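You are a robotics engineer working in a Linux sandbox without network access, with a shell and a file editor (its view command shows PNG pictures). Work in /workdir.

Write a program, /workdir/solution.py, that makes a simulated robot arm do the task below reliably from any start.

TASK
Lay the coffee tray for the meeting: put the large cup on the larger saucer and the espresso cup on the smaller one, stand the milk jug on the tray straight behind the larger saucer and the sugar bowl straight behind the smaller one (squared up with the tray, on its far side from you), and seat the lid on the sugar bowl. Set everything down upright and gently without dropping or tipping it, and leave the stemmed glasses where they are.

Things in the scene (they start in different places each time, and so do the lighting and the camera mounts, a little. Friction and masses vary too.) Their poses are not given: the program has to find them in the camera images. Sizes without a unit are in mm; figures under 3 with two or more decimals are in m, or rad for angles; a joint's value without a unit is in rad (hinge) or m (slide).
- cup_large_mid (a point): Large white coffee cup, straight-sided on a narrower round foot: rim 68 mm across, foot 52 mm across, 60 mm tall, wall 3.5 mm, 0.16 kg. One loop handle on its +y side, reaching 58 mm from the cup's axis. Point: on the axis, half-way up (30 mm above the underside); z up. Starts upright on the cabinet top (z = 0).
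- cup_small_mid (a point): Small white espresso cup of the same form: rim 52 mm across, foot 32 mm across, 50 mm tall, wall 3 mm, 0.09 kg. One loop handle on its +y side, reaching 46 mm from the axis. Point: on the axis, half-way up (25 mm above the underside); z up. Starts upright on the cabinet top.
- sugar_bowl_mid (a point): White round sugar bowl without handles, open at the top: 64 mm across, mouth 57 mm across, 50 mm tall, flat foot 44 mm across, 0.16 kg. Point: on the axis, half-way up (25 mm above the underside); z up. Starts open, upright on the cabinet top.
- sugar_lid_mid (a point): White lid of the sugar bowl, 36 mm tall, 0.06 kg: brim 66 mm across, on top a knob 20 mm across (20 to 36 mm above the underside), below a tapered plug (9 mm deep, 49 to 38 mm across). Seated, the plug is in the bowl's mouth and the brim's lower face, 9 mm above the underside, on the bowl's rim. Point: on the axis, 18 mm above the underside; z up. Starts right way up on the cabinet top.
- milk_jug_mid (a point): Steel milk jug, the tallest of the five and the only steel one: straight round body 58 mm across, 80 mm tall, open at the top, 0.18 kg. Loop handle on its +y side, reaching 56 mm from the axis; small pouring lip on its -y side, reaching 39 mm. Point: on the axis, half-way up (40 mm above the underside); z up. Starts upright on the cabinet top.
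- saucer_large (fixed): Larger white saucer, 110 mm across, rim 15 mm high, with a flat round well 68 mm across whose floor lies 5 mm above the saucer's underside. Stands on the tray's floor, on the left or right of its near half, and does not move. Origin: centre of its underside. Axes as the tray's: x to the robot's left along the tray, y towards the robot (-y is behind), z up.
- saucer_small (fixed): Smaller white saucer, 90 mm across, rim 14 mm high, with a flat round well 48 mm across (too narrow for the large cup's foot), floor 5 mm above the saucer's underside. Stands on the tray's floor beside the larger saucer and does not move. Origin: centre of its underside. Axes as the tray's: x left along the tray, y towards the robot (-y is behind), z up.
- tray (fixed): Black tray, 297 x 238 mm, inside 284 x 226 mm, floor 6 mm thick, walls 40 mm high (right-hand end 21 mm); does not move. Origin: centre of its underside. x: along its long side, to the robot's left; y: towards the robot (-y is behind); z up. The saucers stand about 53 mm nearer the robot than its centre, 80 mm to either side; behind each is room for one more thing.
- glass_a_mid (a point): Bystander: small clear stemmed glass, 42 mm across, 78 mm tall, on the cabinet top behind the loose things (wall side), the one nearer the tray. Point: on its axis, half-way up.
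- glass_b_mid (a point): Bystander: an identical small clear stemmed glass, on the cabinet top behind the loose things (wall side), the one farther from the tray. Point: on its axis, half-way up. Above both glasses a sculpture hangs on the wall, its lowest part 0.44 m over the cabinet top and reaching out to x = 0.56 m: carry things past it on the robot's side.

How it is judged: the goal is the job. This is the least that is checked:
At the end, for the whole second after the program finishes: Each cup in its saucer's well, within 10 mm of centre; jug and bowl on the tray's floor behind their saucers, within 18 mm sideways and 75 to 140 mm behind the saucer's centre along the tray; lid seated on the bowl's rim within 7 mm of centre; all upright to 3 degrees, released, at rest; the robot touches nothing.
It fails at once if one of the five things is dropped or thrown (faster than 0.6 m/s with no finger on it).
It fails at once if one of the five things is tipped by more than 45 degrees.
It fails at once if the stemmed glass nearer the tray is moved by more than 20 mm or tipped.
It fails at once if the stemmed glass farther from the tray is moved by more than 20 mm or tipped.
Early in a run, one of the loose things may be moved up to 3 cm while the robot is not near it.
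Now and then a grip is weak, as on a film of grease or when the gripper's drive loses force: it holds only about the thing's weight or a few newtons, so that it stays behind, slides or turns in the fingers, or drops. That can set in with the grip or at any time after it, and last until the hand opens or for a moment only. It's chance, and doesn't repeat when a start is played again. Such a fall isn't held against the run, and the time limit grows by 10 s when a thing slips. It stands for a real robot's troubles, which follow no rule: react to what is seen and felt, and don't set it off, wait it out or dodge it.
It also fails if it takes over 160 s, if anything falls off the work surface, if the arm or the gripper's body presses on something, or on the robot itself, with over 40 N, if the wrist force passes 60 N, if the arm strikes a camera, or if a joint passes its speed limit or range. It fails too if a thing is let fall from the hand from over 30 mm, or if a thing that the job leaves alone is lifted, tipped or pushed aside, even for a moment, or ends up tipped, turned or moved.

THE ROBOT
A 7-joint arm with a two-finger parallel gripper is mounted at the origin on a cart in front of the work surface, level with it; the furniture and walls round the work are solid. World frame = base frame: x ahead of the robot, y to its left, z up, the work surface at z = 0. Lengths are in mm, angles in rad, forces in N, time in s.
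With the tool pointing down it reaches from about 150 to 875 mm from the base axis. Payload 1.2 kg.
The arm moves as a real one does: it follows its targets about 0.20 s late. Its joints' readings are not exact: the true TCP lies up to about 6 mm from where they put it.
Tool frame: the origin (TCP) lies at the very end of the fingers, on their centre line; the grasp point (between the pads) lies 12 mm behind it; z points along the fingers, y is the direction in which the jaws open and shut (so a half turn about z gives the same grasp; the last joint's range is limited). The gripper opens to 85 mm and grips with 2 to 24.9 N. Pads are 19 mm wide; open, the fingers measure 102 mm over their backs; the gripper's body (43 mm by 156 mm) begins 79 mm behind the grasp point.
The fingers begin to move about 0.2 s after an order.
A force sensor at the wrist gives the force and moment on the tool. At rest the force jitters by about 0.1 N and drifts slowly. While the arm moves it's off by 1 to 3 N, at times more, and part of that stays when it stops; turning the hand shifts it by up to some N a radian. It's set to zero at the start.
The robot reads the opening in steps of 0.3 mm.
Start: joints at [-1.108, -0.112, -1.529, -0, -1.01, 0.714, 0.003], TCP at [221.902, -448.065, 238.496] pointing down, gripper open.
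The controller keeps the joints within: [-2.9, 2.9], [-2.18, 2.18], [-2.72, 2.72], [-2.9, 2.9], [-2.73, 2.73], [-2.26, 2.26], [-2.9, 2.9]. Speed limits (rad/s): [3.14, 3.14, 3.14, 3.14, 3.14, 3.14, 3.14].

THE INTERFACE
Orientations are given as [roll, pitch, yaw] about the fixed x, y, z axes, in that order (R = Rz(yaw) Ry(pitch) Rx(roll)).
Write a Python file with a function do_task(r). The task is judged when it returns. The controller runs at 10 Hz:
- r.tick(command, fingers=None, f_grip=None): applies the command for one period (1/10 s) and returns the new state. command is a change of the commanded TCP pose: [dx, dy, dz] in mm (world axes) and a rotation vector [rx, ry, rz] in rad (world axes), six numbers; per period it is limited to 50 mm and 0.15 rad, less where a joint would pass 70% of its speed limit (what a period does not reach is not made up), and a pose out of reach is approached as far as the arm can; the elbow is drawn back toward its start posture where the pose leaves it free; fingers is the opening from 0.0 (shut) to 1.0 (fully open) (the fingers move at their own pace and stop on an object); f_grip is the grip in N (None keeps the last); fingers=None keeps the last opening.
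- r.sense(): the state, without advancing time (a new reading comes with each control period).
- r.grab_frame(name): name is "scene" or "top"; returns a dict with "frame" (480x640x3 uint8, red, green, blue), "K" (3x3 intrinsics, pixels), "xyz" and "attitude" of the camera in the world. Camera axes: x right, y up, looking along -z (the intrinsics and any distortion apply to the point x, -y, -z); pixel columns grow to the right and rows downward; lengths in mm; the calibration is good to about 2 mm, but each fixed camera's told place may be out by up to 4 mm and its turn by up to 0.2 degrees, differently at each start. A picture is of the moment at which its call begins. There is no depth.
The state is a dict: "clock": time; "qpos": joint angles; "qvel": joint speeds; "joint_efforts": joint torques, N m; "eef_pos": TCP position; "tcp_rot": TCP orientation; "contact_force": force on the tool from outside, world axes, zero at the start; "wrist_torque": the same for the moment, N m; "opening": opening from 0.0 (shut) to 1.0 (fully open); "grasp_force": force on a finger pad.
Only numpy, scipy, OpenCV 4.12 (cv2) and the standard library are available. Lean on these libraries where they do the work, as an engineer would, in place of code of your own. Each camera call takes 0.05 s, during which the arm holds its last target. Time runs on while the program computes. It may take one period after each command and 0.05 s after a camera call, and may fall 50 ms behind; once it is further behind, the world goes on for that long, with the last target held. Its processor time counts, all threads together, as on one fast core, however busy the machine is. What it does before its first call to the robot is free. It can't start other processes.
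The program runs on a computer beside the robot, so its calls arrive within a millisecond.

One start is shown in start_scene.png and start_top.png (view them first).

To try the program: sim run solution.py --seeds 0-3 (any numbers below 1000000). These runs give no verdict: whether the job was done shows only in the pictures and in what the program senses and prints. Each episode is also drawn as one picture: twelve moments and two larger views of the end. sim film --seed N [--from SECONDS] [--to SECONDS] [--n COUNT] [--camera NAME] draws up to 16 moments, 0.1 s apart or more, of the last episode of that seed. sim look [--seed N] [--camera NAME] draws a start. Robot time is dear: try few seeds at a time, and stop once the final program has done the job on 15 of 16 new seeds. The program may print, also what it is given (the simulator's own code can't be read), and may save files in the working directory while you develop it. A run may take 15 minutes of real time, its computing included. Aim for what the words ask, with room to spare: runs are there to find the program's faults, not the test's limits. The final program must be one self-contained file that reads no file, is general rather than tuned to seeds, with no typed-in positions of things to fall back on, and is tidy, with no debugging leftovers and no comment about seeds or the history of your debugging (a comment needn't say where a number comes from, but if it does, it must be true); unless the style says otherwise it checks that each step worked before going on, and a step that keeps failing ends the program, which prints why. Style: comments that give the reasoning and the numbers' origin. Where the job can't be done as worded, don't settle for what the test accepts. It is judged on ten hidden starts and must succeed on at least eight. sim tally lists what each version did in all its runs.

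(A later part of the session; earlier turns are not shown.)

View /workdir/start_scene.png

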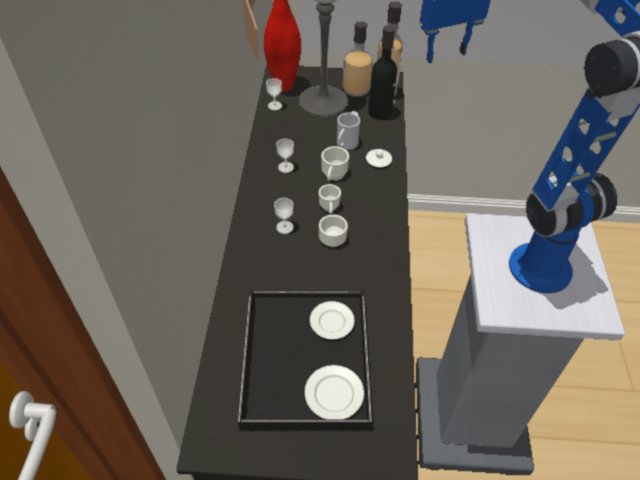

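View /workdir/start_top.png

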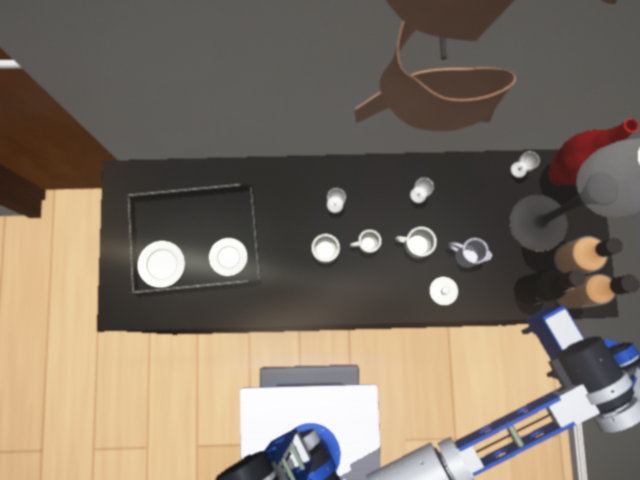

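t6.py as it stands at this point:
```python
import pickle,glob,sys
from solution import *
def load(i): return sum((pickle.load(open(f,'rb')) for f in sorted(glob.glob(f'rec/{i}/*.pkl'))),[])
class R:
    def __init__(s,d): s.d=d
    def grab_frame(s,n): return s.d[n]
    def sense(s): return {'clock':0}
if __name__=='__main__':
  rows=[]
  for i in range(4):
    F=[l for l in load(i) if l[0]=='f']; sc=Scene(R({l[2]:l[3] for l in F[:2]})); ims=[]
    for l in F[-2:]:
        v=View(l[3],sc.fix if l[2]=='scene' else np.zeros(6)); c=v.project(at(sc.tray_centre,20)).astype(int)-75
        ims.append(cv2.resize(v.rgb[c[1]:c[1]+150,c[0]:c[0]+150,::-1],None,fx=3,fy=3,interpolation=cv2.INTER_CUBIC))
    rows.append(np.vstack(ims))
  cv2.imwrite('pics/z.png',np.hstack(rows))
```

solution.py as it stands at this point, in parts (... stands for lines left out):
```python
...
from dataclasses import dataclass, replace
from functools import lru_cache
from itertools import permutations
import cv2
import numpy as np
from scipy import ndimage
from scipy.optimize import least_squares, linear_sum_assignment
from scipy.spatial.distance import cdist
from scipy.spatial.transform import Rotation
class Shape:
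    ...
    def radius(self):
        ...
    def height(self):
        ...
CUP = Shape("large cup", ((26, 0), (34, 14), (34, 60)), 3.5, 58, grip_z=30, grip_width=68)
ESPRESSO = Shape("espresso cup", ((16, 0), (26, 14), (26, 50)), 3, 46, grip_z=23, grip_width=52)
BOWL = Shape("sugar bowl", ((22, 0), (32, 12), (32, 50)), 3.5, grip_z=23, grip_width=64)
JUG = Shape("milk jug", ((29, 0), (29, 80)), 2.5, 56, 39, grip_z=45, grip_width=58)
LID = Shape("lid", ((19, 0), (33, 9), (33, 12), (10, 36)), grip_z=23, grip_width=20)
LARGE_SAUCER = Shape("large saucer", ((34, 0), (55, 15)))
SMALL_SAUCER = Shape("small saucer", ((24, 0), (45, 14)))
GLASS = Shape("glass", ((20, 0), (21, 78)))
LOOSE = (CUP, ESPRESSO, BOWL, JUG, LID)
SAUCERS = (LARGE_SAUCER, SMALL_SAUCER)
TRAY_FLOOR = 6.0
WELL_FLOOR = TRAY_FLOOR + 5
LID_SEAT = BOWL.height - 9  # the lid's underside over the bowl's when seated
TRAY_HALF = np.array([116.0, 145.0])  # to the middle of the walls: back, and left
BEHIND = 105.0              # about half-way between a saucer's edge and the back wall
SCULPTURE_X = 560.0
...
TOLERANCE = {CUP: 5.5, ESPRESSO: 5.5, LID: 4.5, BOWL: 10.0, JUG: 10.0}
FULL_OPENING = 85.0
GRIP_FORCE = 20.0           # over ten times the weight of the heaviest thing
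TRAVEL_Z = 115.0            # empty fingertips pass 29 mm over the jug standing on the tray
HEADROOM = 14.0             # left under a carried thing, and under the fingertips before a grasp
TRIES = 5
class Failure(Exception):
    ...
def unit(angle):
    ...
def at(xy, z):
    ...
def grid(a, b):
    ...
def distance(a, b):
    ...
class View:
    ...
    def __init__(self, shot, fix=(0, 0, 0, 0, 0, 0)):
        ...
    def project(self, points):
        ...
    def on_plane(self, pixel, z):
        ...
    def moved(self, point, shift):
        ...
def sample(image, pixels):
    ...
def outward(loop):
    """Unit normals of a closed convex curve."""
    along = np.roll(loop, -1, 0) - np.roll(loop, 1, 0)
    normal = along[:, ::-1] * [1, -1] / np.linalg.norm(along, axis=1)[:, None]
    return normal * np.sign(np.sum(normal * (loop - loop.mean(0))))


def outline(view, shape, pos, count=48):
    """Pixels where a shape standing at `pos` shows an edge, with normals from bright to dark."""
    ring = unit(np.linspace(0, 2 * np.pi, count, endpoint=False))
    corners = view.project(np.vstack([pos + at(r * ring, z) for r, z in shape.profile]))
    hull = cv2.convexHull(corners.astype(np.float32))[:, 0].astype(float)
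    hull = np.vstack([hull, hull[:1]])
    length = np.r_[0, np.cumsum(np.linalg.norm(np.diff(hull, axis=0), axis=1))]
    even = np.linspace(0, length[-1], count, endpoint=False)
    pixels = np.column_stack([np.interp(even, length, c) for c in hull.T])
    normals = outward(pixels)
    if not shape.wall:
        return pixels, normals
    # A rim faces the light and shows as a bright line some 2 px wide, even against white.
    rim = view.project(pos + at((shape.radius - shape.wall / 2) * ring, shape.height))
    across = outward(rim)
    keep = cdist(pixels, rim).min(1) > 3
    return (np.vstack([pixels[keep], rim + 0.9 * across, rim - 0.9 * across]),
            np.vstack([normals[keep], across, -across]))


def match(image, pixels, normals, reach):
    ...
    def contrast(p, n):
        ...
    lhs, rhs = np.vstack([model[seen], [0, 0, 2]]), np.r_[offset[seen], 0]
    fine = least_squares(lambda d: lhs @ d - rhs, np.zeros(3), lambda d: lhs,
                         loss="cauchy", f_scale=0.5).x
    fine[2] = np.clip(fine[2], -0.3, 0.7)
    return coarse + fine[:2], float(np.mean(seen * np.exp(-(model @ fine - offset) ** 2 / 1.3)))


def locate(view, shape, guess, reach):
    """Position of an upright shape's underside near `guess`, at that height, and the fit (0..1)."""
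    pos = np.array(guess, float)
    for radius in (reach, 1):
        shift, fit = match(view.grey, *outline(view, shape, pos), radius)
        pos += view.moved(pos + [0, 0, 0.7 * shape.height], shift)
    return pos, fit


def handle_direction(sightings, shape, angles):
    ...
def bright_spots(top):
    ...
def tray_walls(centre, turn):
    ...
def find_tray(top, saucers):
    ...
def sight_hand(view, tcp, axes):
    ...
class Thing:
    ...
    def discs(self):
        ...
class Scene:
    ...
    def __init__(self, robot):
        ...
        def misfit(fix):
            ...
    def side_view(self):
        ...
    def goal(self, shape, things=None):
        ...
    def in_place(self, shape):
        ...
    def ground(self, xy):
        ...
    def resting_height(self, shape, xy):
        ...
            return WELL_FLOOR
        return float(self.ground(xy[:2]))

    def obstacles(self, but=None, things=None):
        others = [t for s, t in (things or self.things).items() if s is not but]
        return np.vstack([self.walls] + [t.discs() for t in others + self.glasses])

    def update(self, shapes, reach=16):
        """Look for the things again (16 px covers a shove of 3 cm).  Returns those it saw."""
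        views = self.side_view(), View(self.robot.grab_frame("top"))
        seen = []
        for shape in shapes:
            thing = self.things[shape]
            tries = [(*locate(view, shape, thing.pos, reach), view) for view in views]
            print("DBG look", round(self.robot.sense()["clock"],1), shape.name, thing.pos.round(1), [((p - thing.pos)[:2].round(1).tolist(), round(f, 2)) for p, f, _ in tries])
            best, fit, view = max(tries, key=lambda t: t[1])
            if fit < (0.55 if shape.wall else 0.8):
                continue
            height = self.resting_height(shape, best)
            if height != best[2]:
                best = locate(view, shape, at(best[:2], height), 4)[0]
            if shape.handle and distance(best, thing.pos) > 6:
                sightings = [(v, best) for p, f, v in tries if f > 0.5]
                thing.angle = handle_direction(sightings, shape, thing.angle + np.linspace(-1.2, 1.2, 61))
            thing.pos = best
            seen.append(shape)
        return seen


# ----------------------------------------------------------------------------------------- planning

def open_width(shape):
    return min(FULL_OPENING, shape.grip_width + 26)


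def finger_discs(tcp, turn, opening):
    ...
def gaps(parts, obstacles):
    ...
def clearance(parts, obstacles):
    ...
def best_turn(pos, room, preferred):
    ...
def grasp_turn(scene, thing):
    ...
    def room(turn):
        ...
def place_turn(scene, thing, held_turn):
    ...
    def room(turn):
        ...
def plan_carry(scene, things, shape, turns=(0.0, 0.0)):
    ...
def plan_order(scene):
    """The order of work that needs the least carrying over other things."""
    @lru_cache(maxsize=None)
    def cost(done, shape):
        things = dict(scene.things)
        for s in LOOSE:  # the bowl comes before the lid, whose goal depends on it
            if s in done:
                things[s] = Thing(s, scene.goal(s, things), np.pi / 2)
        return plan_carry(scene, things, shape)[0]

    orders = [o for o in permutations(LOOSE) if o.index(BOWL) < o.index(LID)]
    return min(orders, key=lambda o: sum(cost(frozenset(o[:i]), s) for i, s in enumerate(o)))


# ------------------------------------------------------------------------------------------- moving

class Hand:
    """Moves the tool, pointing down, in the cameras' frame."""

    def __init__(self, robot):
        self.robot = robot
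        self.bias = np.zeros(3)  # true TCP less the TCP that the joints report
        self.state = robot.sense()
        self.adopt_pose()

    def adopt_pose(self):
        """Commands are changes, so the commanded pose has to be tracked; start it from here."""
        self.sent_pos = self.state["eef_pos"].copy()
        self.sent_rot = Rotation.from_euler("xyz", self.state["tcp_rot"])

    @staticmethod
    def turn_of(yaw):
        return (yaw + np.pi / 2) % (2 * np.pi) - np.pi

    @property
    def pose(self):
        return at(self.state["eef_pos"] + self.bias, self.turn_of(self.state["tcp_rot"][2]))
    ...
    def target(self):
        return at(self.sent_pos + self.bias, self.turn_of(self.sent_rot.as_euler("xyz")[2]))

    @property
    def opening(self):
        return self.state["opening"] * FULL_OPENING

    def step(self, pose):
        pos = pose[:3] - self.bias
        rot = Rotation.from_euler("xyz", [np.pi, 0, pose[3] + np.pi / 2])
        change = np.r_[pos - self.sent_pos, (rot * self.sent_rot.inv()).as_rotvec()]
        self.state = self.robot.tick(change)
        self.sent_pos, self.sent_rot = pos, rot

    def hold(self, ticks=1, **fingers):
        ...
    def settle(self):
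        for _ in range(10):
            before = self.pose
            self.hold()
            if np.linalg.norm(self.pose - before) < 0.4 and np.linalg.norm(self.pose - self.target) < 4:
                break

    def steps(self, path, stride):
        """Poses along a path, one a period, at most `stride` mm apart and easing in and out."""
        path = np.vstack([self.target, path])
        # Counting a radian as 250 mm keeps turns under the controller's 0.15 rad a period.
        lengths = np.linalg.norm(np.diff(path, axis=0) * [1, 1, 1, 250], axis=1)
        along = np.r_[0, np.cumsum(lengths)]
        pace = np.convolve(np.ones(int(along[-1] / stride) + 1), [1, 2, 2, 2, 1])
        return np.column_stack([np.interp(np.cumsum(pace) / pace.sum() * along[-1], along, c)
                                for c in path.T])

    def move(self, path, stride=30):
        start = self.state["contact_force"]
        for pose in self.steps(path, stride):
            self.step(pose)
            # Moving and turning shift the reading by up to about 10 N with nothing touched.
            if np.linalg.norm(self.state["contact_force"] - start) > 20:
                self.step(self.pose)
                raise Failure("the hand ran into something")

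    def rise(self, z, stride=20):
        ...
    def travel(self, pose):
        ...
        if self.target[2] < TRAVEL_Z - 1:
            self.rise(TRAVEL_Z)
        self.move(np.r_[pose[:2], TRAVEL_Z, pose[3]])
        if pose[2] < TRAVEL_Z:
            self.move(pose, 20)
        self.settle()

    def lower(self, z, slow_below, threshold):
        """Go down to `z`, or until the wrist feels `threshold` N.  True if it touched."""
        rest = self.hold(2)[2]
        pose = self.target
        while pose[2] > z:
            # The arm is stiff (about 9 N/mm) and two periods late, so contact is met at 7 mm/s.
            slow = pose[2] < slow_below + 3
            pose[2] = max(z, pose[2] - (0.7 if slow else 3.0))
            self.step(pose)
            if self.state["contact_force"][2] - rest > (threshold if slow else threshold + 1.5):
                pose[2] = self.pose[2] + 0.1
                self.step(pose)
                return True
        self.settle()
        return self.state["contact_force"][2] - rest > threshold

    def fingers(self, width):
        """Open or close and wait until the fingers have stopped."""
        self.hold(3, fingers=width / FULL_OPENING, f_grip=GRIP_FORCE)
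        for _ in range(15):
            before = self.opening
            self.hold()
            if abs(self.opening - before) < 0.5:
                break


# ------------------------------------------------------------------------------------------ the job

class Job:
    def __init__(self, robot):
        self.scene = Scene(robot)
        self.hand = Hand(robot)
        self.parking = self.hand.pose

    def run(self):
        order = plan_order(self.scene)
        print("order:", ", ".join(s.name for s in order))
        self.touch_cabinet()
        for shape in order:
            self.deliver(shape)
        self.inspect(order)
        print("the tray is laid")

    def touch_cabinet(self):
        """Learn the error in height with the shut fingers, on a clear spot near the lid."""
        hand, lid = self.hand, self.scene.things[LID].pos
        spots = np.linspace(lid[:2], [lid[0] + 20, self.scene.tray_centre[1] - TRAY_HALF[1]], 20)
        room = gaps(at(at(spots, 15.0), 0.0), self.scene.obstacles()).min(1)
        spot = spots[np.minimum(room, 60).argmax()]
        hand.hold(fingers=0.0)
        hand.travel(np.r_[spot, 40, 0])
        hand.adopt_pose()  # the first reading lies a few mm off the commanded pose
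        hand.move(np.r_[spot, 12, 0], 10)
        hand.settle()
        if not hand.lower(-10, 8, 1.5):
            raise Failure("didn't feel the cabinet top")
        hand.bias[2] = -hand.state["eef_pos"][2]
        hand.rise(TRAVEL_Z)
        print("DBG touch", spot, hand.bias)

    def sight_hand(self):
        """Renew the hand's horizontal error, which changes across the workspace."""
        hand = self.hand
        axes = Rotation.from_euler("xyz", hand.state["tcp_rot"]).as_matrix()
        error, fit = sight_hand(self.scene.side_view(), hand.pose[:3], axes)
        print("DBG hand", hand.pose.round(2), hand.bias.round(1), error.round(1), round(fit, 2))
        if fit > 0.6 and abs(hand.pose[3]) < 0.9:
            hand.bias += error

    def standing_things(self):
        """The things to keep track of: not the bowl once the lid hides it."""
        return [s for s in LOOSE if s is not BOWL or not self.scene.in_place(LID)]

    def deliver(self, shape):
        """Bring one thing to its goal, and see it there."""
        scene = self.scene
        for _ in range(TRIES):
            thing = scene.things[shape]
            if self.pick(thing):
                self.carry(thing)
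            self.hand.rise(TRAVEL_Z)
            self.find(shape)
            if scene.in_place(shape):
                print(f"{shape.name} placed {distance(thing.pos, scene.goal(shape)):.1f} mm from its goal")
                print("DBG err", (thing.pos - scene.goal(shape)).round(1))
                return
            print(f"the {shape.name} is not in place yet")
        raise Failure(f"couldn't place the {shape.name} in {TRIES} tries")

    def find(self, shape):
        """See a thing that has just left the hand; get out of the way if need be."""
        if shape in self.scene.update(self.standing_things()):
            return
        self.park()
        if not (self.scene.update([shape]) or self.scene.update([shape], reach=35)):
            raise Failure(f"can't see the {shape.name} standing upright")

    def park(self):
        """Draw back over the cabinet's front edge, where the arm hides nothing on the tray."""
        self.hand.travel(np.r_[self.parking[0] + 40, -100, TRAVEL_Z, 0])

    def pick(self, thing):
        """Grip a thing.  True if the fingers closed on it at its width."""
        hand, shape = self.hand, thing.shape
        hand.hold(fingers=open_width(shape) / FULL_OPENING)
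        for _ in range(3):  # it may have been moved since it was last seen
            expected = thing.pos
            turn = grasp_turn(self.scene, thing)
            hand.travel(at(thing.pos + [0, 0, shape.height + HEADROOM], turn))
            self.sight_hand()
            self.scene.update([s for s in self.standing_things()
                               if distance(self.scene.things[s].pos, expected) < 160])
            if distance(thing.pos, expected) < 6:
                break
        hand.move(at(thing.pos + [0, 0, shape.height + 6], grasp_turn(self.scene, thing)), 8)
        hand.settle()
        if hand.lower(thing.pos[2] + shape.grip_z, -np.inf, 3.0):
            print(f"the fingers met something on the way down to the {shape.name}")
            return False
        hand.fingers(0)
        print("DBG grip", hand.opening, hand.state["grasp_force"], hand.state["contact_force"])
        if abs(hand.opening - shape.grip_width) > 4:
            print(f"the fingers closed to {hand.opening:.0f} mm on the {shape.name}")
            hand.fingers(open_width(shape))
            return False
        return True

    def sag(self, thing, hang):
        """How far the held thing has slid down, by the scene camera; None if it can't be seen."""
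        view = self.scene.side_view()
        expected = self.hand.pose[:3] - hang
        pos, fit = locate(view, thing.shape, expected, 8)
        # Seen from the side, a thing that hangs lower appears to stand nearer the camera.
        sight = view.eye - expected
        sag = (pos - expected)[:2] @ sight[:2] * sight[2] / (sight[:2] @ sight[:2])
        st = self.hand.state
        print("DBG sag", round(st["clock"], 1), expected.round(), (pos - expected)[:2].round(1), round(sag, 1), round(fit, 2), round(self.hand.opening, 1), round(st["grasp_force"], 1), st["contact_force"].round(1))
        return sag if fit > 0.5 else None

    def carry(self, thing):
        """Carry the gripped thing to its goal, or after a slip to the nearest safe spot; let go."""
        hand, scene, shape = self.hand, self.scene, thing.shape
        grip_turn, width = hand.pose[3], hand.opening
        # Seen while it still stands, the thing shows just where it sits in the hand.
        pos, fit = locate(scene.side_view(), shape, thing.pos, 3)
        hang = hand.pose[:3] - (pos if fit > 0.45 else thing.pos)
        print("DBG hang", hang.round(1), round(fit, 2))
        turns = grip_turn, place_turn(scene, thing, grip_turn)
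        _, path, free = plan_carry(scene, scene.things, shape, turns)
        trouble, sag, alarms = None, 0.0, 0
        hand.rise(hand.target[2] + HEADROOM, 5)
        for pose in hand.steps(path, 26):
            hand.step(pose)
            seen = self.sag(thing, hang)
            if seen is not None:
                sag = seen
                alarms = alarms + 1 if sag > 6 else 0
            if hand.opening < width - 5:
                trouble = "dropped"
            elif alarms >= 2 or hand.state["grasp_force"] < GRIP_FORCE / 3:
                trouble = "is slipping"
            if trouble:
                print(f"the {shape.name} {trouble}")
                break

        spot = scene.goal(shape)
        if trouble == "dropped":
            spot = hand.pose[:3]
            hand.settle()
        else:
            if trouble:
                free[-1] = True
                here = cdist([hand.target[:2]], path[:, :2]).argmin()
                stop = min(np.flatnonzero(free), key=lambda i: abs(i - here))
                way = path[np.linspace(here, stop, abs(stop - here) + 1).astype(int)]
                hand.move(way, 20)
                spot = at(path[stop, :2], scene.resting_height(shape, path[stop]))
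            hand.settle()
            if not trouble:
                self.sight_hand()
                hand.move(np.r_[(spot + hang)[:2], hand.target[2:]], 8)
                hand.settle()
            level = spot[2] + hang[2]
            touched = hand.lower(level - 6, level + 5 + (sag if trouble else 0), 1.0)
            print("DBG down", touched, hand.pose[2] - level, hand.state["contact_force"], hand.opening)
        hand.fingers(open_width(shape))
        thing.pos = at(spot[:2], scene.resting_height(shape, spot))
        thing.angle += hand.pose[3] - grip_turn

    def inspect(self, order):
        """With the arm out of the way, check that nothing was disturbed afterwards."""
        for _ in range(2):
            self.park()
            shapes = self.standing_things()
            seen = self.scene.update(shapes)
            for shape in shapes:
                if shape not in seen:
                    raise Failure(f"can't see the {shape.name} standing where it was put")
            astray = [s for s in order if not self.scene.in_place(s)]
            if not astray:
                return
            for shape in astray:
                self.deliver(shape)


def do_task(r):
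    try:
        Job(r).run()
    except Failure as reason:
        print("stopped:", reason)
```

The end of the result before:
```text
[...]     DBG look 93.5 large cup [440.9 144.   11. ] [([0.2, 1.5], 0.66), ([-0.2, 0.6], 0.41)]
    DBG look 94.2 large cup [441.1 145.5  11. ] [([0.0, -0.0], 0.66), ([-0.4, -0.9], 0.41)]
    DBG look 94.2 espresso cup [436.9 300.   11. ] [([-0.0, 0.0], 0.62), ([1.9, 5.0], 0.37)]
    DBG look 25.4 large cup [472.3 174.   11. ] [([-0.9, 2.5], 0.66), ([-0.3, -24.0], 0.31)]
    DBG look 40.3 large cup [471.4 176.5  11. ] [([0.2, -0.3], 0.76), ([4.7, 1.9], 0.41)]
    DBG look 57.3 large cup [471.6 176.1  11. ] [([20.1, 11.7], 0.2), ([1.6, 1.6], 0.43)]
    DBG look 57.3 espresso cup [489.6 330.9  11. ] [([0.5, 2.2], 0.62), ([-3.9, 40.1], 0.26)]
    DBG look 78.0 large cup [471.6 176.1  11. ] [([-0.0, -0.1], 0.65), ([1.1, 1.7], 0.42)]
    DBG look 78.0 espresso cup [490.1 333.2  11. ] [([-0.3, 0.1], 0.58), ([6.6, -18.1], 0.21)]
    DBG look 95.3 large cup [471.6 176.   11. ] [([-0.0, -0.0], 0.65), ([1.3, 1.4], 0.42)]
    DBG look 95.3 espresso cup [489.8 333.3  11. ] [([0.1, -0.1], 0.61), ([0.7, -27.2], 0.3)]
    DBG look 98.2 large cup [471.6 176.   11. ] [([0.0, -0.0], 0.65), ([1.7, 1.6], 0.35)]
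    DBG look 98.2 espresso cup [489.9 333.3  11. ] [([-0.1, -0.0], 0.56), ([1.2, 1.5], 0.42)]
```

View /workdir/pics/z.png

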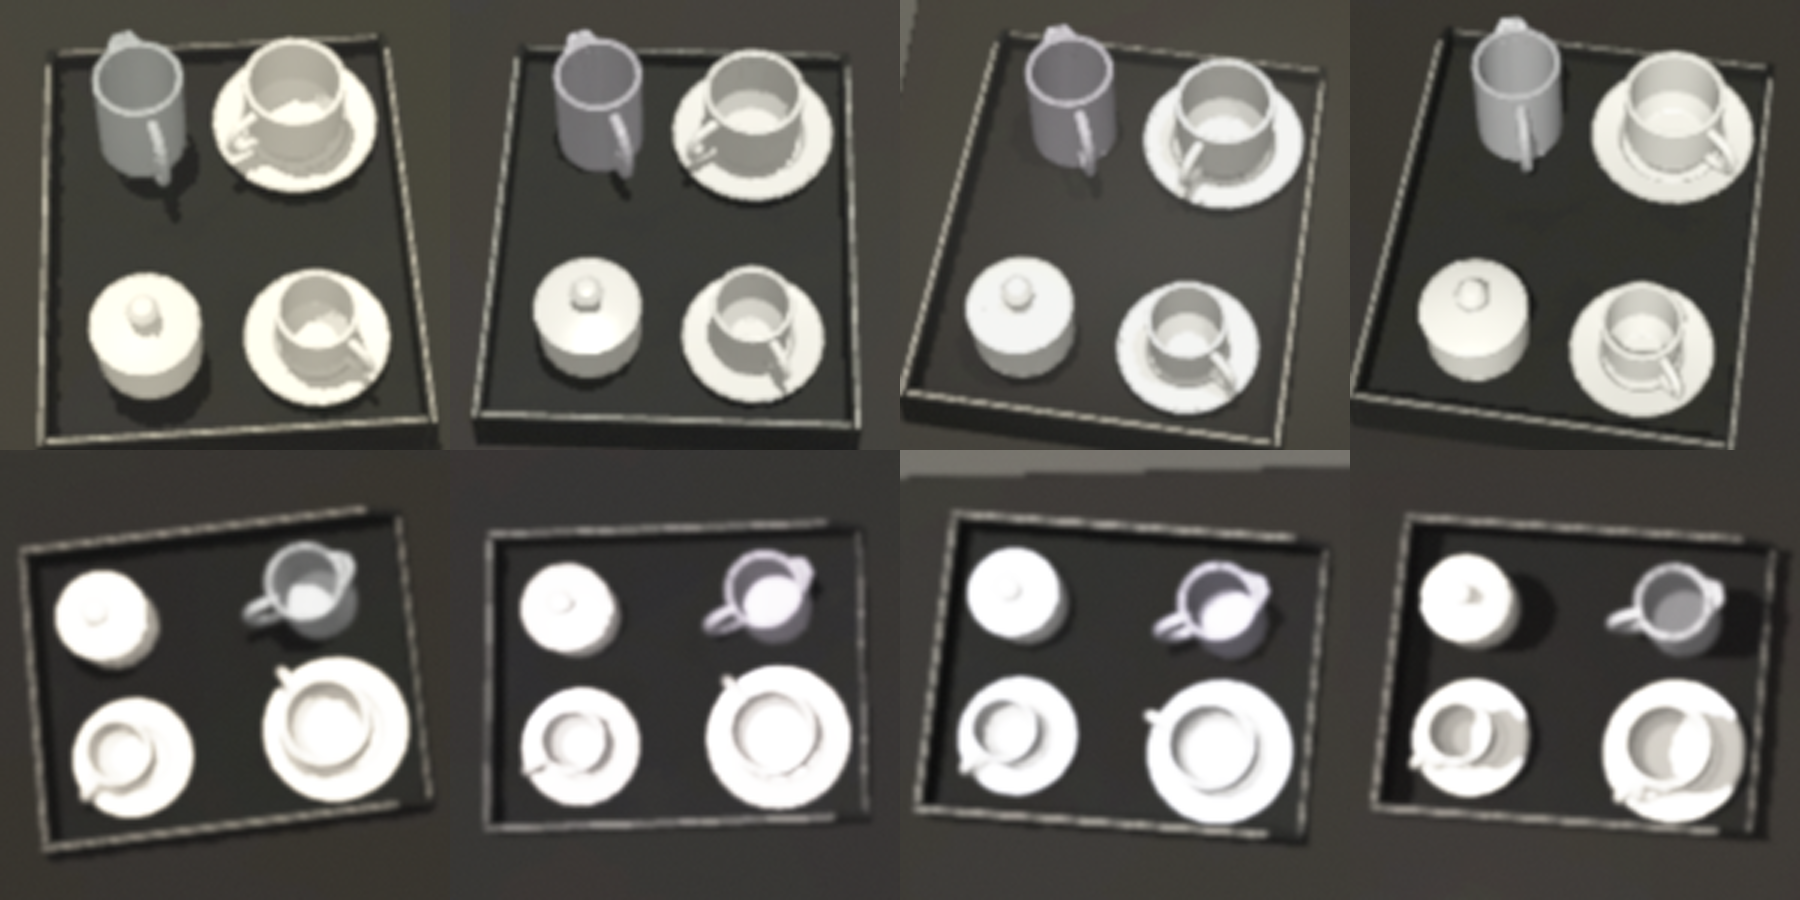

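```bash
cd /workdir; python3 - <<'E'
s=open('solution.py').read()
def rep(a,b):
    global s
    assert s.count(a)==1,(s.count(a),a)
    s=s.replace(a,b)
rep('def outline(view, shape, pos, count=48):','def outline(view, shape, pos, on_white, count=48):')
rep('''    keep = cdist(pixels, rim).min(1) > 3
''','''    keep = (cdist(pixels, rim).min(1) > 3) & (not on_white)
''')
rep('def locate(view, shape, guess, reach):','def locate(view, shape, guess, reach, on_white=False):')
rep('*outline(view, shape, pos), radius)','*outline(view, shape, pos, on_white), radius)')
a=s.index('    def update(self'); b=s.index('# ----------------------------------------------------------------------------------------- planning')
s=s[:a]+'''    def views(self):
        return self.side_view(), View(self.robot.grab_frame("top"))

    def sight(self, views, shape, guess, reach):
        """The best (fit, position) of a shape standing near `guess`."""
        def attempt(view, xy, radius):
            z = self.resting_height(shape, xy)
            # From above, a cup on a saucer is lost in glare; from the side its rim still shows.
            if z == WELL_FLOOR and view is not views[0]:
                return 0.0, at(xy, z)
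            pos, fit = locate(view, shape, at(xy, z), radius, on_white=z == WELL_FLOOR)
            return fit, pos

        # The second attempt is made at the height of whatever the thing turns out to stand on.
        tries = [attempt(v, attempt(v, guess[:2], reach)[1][:2], 3) for v in views]
        print("DBG look", round(self.robot.sense()["clock"],1), shape.name, guess.round(1), [((p - guess)[:2].round(1).tolist(), round(f, 2)) for f, p in tries])
        # A shape can fit the wrong thing, but only the lid can share another's place.
        others = [self.things[s].pos for s in LOOSE if s is not shape and {s, shape} != {LID, BOWL}]
        tries = [(fit if cdist([pos], others).min() > 35 else 0.0, pos) for fit, pos in tries]
        return max(tries, key=lambda t: t[0])

    def accept(self, views, shape, fit, pos):
        """Take a sighting as the thing's new place if it is good enough."""
        # In shadow or partly hidden, true fits fall to about these; the lid's outline is plainer.
        if fit < (0.5 if shape.wall else 0.78):
            return False
        thing = self.things[shape]
        if shape.handle and distance(pos, thing.pos) > 6 and pos[2] != WELL_FLOOR:
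            thing.angle = handle_direction([(view, pos) for view in views], shape,
                                           thing.angle + np.linspace(-1.2, 1.2, 61))
        thing.pos = pos
        return True

    def update(self, shapes):
        """Look for the things again (16 px covers a shove of 3 cm).  Returns those it saw."""
        views = self.views()
        return [s for s in shapes
                if self.accept(views, s, *self.sight(views, s, self.things[s].pos, 16))]

    def search(self, shape, around):
        """Look for a lost thing within some 13 cm of a point.  True if it stands there."""
        views = self.views()
        steps = np.array([-100, -50, 0, 50, 100])
        sightings = [self.sight(views, shape, around + at(d, 0.0), 13) for d in grid(steps, steps)]
        return self.accept(views, shape, *max(sightings, key=lambda t: t[0]))


'''+s[b:]
a=s.index('    def lower(self'); b=s.index('    def fingers(self')
s=s[:a]+'''    def lower(self, z, slow_below, threshold):
        """Go down to `z`, or until the wrist feels `threshold` N.  True if it touched."""
        rest = self.hold(2)[2]
        pose = self.target
        while pose[2] > z:
            # The arm is stiff (about 9 N/mm) and two periods late, so contact is met at 7 mm/s.
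            slow = pose[2] < slow_below + 3
            pose[2] = max(z, pose[2] - (0.7 if slow else 3.0))
            self.step(pose)
            if self.state["contact_force"][2] - rest > (threshold if slow else threshold + 1.5):
                # Stop where the hand is now.  A real contact persists; a jolt of the sensor doesn't.
                pose[2] = min(self.pose[2], pose[2] + 8) - 0.1
                self.step(pose)
                self.hold(2)
                if self.hold(2)[2] - rest > 0.7 * threshold:
                    return True
        self.settle()
        return self.state["contact_force"][2] - rest > threshold

'''+s[b:]
a=s.index('class Job:'); b=s.index('def do_task')
s=s[:a]+'''class Job:
    def __init__(self, robot):
        self.scene = Scene(robot)
        self.hand = Hand(robot)

    def run(self):
        self.touch_cabinet()
        self.park()
        self.scene.update(LOOSE)
        order = plan_order(self.scene)
        print("order:", ", ".join(s.name for s in order))
        # After each round, check with the arm out of the way that nothing was disturbed later.
        for _ in range(3):
            for shape in order:
                self.deliver(shape)
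            self.park()
            shapes = [s for s in LOOSE if not self.hidden(s)]
            unseen = set(shapes) - set(self.scene.update(shapes))
            for shape in unseen:
                self.search(shape)
            if all(self.scene.in_place(s) for s in LOOSE):
                print("the tray is laid")
                return
        raise Failure("things keep being found out of place")

    def hidden(self, shape):
        things = self.scene.things
        return shape is BOWL and distance(things[LID].pos, things[BOWL].pos) < BOWL.radius

    def waiting(self):
        return [s for s in LOOSE if not self.scene.in_place(s) and not self.hidden(s)]

    def park(self):
        """Draw back off the cabinet, where the arm hides nothing from either camera."""
        self.hand.travel(PARKED)

    def touch_cabinet(self):
        """Learn the error in height with the shut fingers, on a clear spot between lid and tray."""
        hand, lid = self.hand, self.scene.things[LID].pos
        spots = np.linspace(lid[:2], [lid[0], self.scene.tray_centre[1] - TRAY_HALF[1]], 20)
        room = gaps(at(at(spots, 15.0), 0.0), self.scene.obstacles()).min(1)
        spot = spots[np.minimum(room, 75).argmax()]
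        hand.hold(fingers=0.0)
        hand.travel(np.r_[spot, 40, 0])
        hand.adopt_pose()  # the first reading lies a few mm off the commanded pose
        hand.move(np.r_[spot, 12, 0], 10)
        hand.settle()
        if not hand.lower(-10, 6, 1.5):
            raise Failure("didn't feel the cabinet top")
        hand.bias[2] = -hand.pose[2]
        print("DBG touch", spot, hand.bias)

    def hand_error(self, view):
        """Where the scene camera puts the hand, less where it is believed to be; None if unsure."""
        hand = self.hand
        axes = Rotation.from_euler("xyz", hand.state["tcp_rot"]).as_matrix()
        error, fit = sight_hand(view, hand.pose[:3], axes)
        return error if fit > 0.6 and abs(hand.pose[3]) < 0.9 else None

    def correct_hand(self, view):
        """Renew the hand's horizontal error, which changes by several mm across the workspace."""
        error = self.hand_error(view)
        print("DBG hand", self.hand.pose.round(2).tolist(), self.hand.bias.round(1), error)
        if error is not None:
            self.hand.bias += error

    def deliver(self, shape):
        """Bring one thing to its goal, and see it there."""
        scene, thing = self.scene, self.scene.things[shape]
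        tries = 0
        while not scene.in_place(shape):
            if tries == TRIES:
                raise Failure(f"couldn't place the {shape.name} in {TRIES} tries")
            tries += 1
            if self.pick(thing):
                self.carry(thing)
            self.hand.rise(TRAVEL_Z)
            if shape not in scene.update({shape, *self.waiting()}):
                self.park()
                if not scene.update([shape]):
                    self.search(shape)
            print(f"{shape.name}: {distance(thing.pos, scene.goal(shape)):.1f} mm from its goal")
            print("DBG err", (thing.pos - scene.goal(shape)).round(1))

    def search(self, shape):
        if not self.scene.search(shape, self.scene.things[shape].pos):
            raise Failure(f"can't see the {shape.name} standing upright")

    def pick(self, thing):
        """Grip a thing.  True if the fingers hold it firmly at its width."""
        hand, scene, shape = self.hand, self.scene, thing.shape
        hand.hold(fingers=open_width(shape) / FULL_OPENING)
        for _ in range(3):  # it may have been moved since it was last seen
            expected = thing.pos
            hand.travel(at(thing.pos + [0, 0, shape.height + HEADROOM], grasp_turn(scene, thing)))
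            self.correct_hand(scene.side_view())
            scene.update([shape])
            if distance(thing.pos, expected) < 6:
                break
        hand.move(at(thing.pos + [0, 0, shape.height + 6], hand.target[3]), 8)
        hand.settle()
        if hand.lower(thing.pos[2] + shape.grip_z, -np.inf, 3.0):
            print(f"the fingers met something on the way down to the {shape.name}")
            return False
        hand.fingers(0)
        print("DBG grip", hand.opening, hand.state["grasp_force"], hand.state["contact_force"])
        if abs(hand.opening - shape.grip_width) > 4 or not hand.firm:
            print(f"poor grip on the {shape.name}: {hand.opening:.0f} mm, "
                  f"{hand.state['grasp_force']:.0f} N")
            hand.fingers(open_width(shape))
            return False
        return True

    def in_hand(self, shape, hang):
        """How far the held thing appears from `hang` under the TCP, and the slide down that would
        explain it (from the side, lower looks like nearer).  None if it can't be made out."""
        view = self.scene.side_view()
        error = self.hand_error(view)
        expected = self.hand.pose[:3] - hang + (0 if error is None else error)
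        pos, fit = locate(view, shape, expected, 8)
        ray = view.eye - expected
        slide = (pos - expected) @ ray * ray[2] / (ray[:2] @ ray[:2])
        st = self.hand.state
        print("DBG sag", round(st["clock"], 1), expected.round(), (pos - expected)[:2].round(1), round(slide, 1), round(fit, 2), round(self.hand.opening, 1), round(st["grasp_force"], 1), st["contact_force"].round(1), error is None)
        return (pos - expected, slide) if fit > (0.42 if shape.wall else 0.6) else None

    def carry(self, thing):
        """Carry the gripped thing to its goal, or after a slip to the nearest safe spot; let go."""
        hand, scene, shape = self.hand, self.scene, thing.shape
        grip_turn, width = hand.pose[3], hand.opening
        # Seen while it still stands, the thing shows just where it sits in the hand.
        hang = hand.pose[:3] - thing.pos
        seen = self.in_hand(shape, hang)
        if seen and np.linalg.norm(seen[0]) < 6:
            hang -= seen[0]
        turns = grip_turn, place_turn(scene, thing, grip_turn)
        _, path, free = plan_carry(scene, scene.things, shape, turns)

        # Lift straight up and pause, so that a thing which stays behind isn't dragged.
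        lifted = hand.target + [0, 0, HEADROOM, 0]
        poses = [*hand.steps(hand.target, lifted, 7), lifted, *hand.steps(lifted, path, 26), path[-1]]
        slide, alarms, slipped = 0.0, 0, False
        forces = [hand.state["contact_force"]] * 2
        for pose in poses:
            hand.step(pose)
            seen = self.in_hand(shape, hang)
            if seen:
                # With a sound grip the sighting wanders by up to 3 mm along the way.
                alarms = alarms + 1 if np.linalg.norm(seen[0]) > 5.5 else 0
                slide = max(seen[1], 0)
            forces.append(hand.state["contact_force"])
            bumped = np.linalg.norm(forces[-1] - forces[-3]) > 8
            slipped = alarms >= 2 or bumped or not hand.firm or hand.opening < width - 4
            if slipped:
                print(f"the {shape.name} slipped")
                break

        if slipped:
            last_held = hand.pose[:3]
            spot = self.retreat(path, free, slide, width)
        else:
            spot = self.align(shape, hang)
        if spot is None:  # already out of the fingers: they stay shut until they are clear of it
            spot = last_held
        else:
            level = scene.resting_height(shape, spot) + hang[2]
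            touched = hand.lower(level - 6, level + 4 + (slide if slipped else 0), 1.0)
            print("DBG down", touched, hand.pose[2] - level, hand.state["contact_force"], hand.opening)
            hand.fingers(open_width(shape))
        thing.pos = at(spot[:2], scene.resting_height(shape, spot))
        thing.angle += hand.pose[3] - grip_turn

    def align(self, shape, hang):
        """Bring the held thing exactly over its goal, which is returned."""
        hand, goal = self.hand, self.scene.goal(shape)
        hand.settle()
        self.correct_hand(self.scene.side_view())
        seen = self.in_hand(shape, hang)
        # A small offset is mostly the lean of the hand; a larger one is a slide, which won't matter.
        if seen and np.linalg.norm(seen[0]) < 4:
            hang = hang - seen[0]
        hand.move(np.r_[(goal + hang)[:2], hand.target[2:]], 8)
        hand.settle()
        return goal

    def retreat(self, path, free, slide, width):
        """After a slip, take the thing along the path to the nearest spot where it can stand.

        Returns that spot, or None if the fingers are empty.
        """
        hand = self.hand
        here = cdist([hand.pose[:2]], path[:, :2]).argmin()
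        stop = min([0, len(path) - 1, *np.flatnonzero(free)], key=lambda i: abs(i - here))
        way = np.linspace(here, stop, abs(stop - here) + 1).astype(int)
        if hand.opening > width / 2 and stop != here:
            hand.move(path[way] + [0, 0, min(slide, HEADROOM), 0], 20)
        hand.settle()
        return hand.pose[:2] if hand.opening > 3 else None


'''+s[b:]
rep('''    def steps(self, path, stride):''','''    @staticmethod
    def steps(start, path, stride):''')
rep('np.vstack([self.target, path])','np.vstack([start, path])')
rep('self.steps(path, stride)','self.steps(self.target, path, stride)')
rep('''    def step(self, pose):''','''    @property
    def firm(self):
        return self.state["grasp_force"] > GRIP_FORCE / 3

    def step(self, pose):''')
rep('''TRIES = 5
''','''PARKED = np.array([250, -100, TRAVEL_Z, 0])  # over the gap between cart and cabinet
TRIES = 5
''')
open('solution.py','w').write(s)
E
sim film --seed 3 --from 79.5 --to 82.5 --n 2 --camera top; sim film --seed 3 --from 81 --to 82 --n 1 --camera scene; ls -t pics | head -3
cat > t7.py <<'E'
from t6 import *
import io,contextlib,re
# replay: fits of every thing in every still frame pair against its final / initial place
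for i in range(4):
    F=[l for l in load(i) if l[0]=='f']; sc=Scene(R({l[2]:l[3] for l in F[:2]}))
    for a,b in zip(F[2:],F[3:]):
        if a[2]=='scene' and b[2]=='top':
            v=View(a[3],sc.fix); o=[]
            for s in (CUP,ESPRESSO):
                p,f=locate(v,s,sc.goal(s),16,True); o.append('%5.1f %.2f'%(distance(p,sc.goal(s)),f))
            print(i,round(a[1]['clock']),a[1]['eef_pos'].round(),*o,sep=' | ')
E
python3 t7.py
```

```text
picture: /workdir/pics/part_0_3.png
picture: /workdir/pics/part_1_3.png
part_1_3.png
part_0_3.png
z.png
0 | 11 | [471. -43.  72.] |  31.3 0.30 |   7.1 0.18
0 | 14 | [464. -64.  72.] |  31.5 0.29 |  20.7 0.17
0 | 24 | [470. 195. 101.] |   2.7 0.41 |  20.7 0.17
0 | 27 | [ 263. -102.  113.] |   1.6 0.79 |   9.2 0.16
0 | 29 | [ 470. -162.   62.] |   1.6 0.79 |   7.5 0.15
0 | 42 | [450. 352. 103.] |   1.7 0.36 |   2.0 0.48
0 | 45 | [ 262. -102.  113.] |   1.6 0.79 |   2.1 0.69
0 | 48 | [ 461. -273.   92.] |   1.6 0.79 |   2.1 0.69
0 | 61 | [573. 206. 103.] |   1.9 0.53 |   2.2 0.75
0 | 64 | [ 457. -381.   62.] |   1.6 0.79 |   2.1 0.68
0 | 79 | [552. 363. 102.] |   1.7 0.59 |   2.3 0.44
0 | 84 | [ 357. -326.   48.] |   1.6 0.79 |   2.1 0.69
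0 | 97 | [553. 366. 103.] |   1.8 0.70 |   2.2 0.44
0 | 100 | [ 262. -101.  113.] |   1.6 0.79 |   2.1 0.69
1 | 11 | [470. -44.  92.] |  32.0 0.31 |   8.7 0.11
1 | 23 | [543. 153. 103.] |  39.8 0.24 |   8.7 0.11
1 | 25 | [261. -95. 113.] |  32.0 0.31 |   8.8 0.19
1 | 28 | [ 476. -155.   62.] |  32.1 0.31 |   6.5 0.15
1 | 40 | [536. 307. 102.] |  16.7 0.25 |  36.8 0.20
1 | 44 | [ 353. -303.   48.] |  32.0 0.31 |   8.6 0.10
1 | 57 | [537. 308. 103.] |  21.8 0.24 |  33.4 0.22
1 | 60 | [ 475. -276.   62.] |  32.0 0.31 |   6.4 0.16
1 | 73 | [432. 305. 101.] |  13.0 0.27 |   1.4 0.45
1 | 76 | [260. -95. 113.] |  32.0 0.31 |   1.5 0.74
1 | 79 | [ 435. -384.   72.] |  32.0 0.31 |   1.5 0.74
1 | 91 | [438. 149. 102.] |   2.0 0.48 |   1.5 0.74
1 | 93 | [260. -95. 113.] |   1.6 0.80 |   1.5 0.74
1 | 94 | [260. -95. 113.] |   1.6 0.80 |   1.5 0.74
2 | 11 | [469. -36.  72.] |  32.8 0.31 |  34.2 0.21
2 | 14 | [464. -18.  72.] |  32.8 0.31 |  34.1 0.20
2 | 25 | [473. 177. 102.] |   2.6 0.76 |  34.1 0.20
2 | 28 | [ 479. -161.   92.] |   2.2 0.78 |  34.2 0.20
2 | 40 | [578. 167. 103.] |   2.3 0.90 |  34.2 0.20
2 | 44 | [ 474. -267.   62.] |   2.2 0.78 |  34.1 0.20
2 | 57 | [490. 334. 103.] |  23.9 0.25 |   2.3 0.72
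2 | 61 | [ 450. -380.   62.] |   2.2 0.78 |   2.3 0.68
2 | 78 | [595. 324. 102.] |   2.2 0.77 |   2.4 0.70
2 | 82 | [ 358. -285.   48.] |   2.2 0.78 |   2.3 0.68
2 | 95 | [596. 328. 104.] |   2.2 0.77 |   2.3 0.75
2 | 98 | [263. -96. 113.] |   2.2 0.78 |   2.3 0.68
3 | 11 | [475. -45.  62.] |  31.9 0.27 |  12.0 0.16
3 | 23 | [450. 319. 103.] |  16.5 0.27 |   2.2 0.77
3 | 26 | [ 475. -160.   92.] |  31.8 0.28 |   2.2 0.76
3 | 38 | [541. 149. 103.] |  31.8 0.27 |   2.2 0.76
3 | 41 | [ 471. -356.   62.] |  31.9 0.27 |   2.2 0.76
3 | 55 | [554. 309. 102.] |  15.2 0.19 |   2.2 0.76
3 | 59 | [ 354. -291.   48.] |  31.8 0.27 |   2.2 0.76
3 | 72 | [556. 310. 103.] |  15.5 0.20 |   2.2 0.76
3 | 76 | [ 465. -266.   72.] |  31.9 0.27 |   2.2 0.76
3 | 87 | [435. 157. 102.] |   2.1 0.77 |   2.2 0.76
3 | 89 | [ 257. -100.  113.] |   2.0 0.75 |   2.2 0.76
```

View /workdir/pics/part_0_3.png

View /workdir/pics/part_1_3.png

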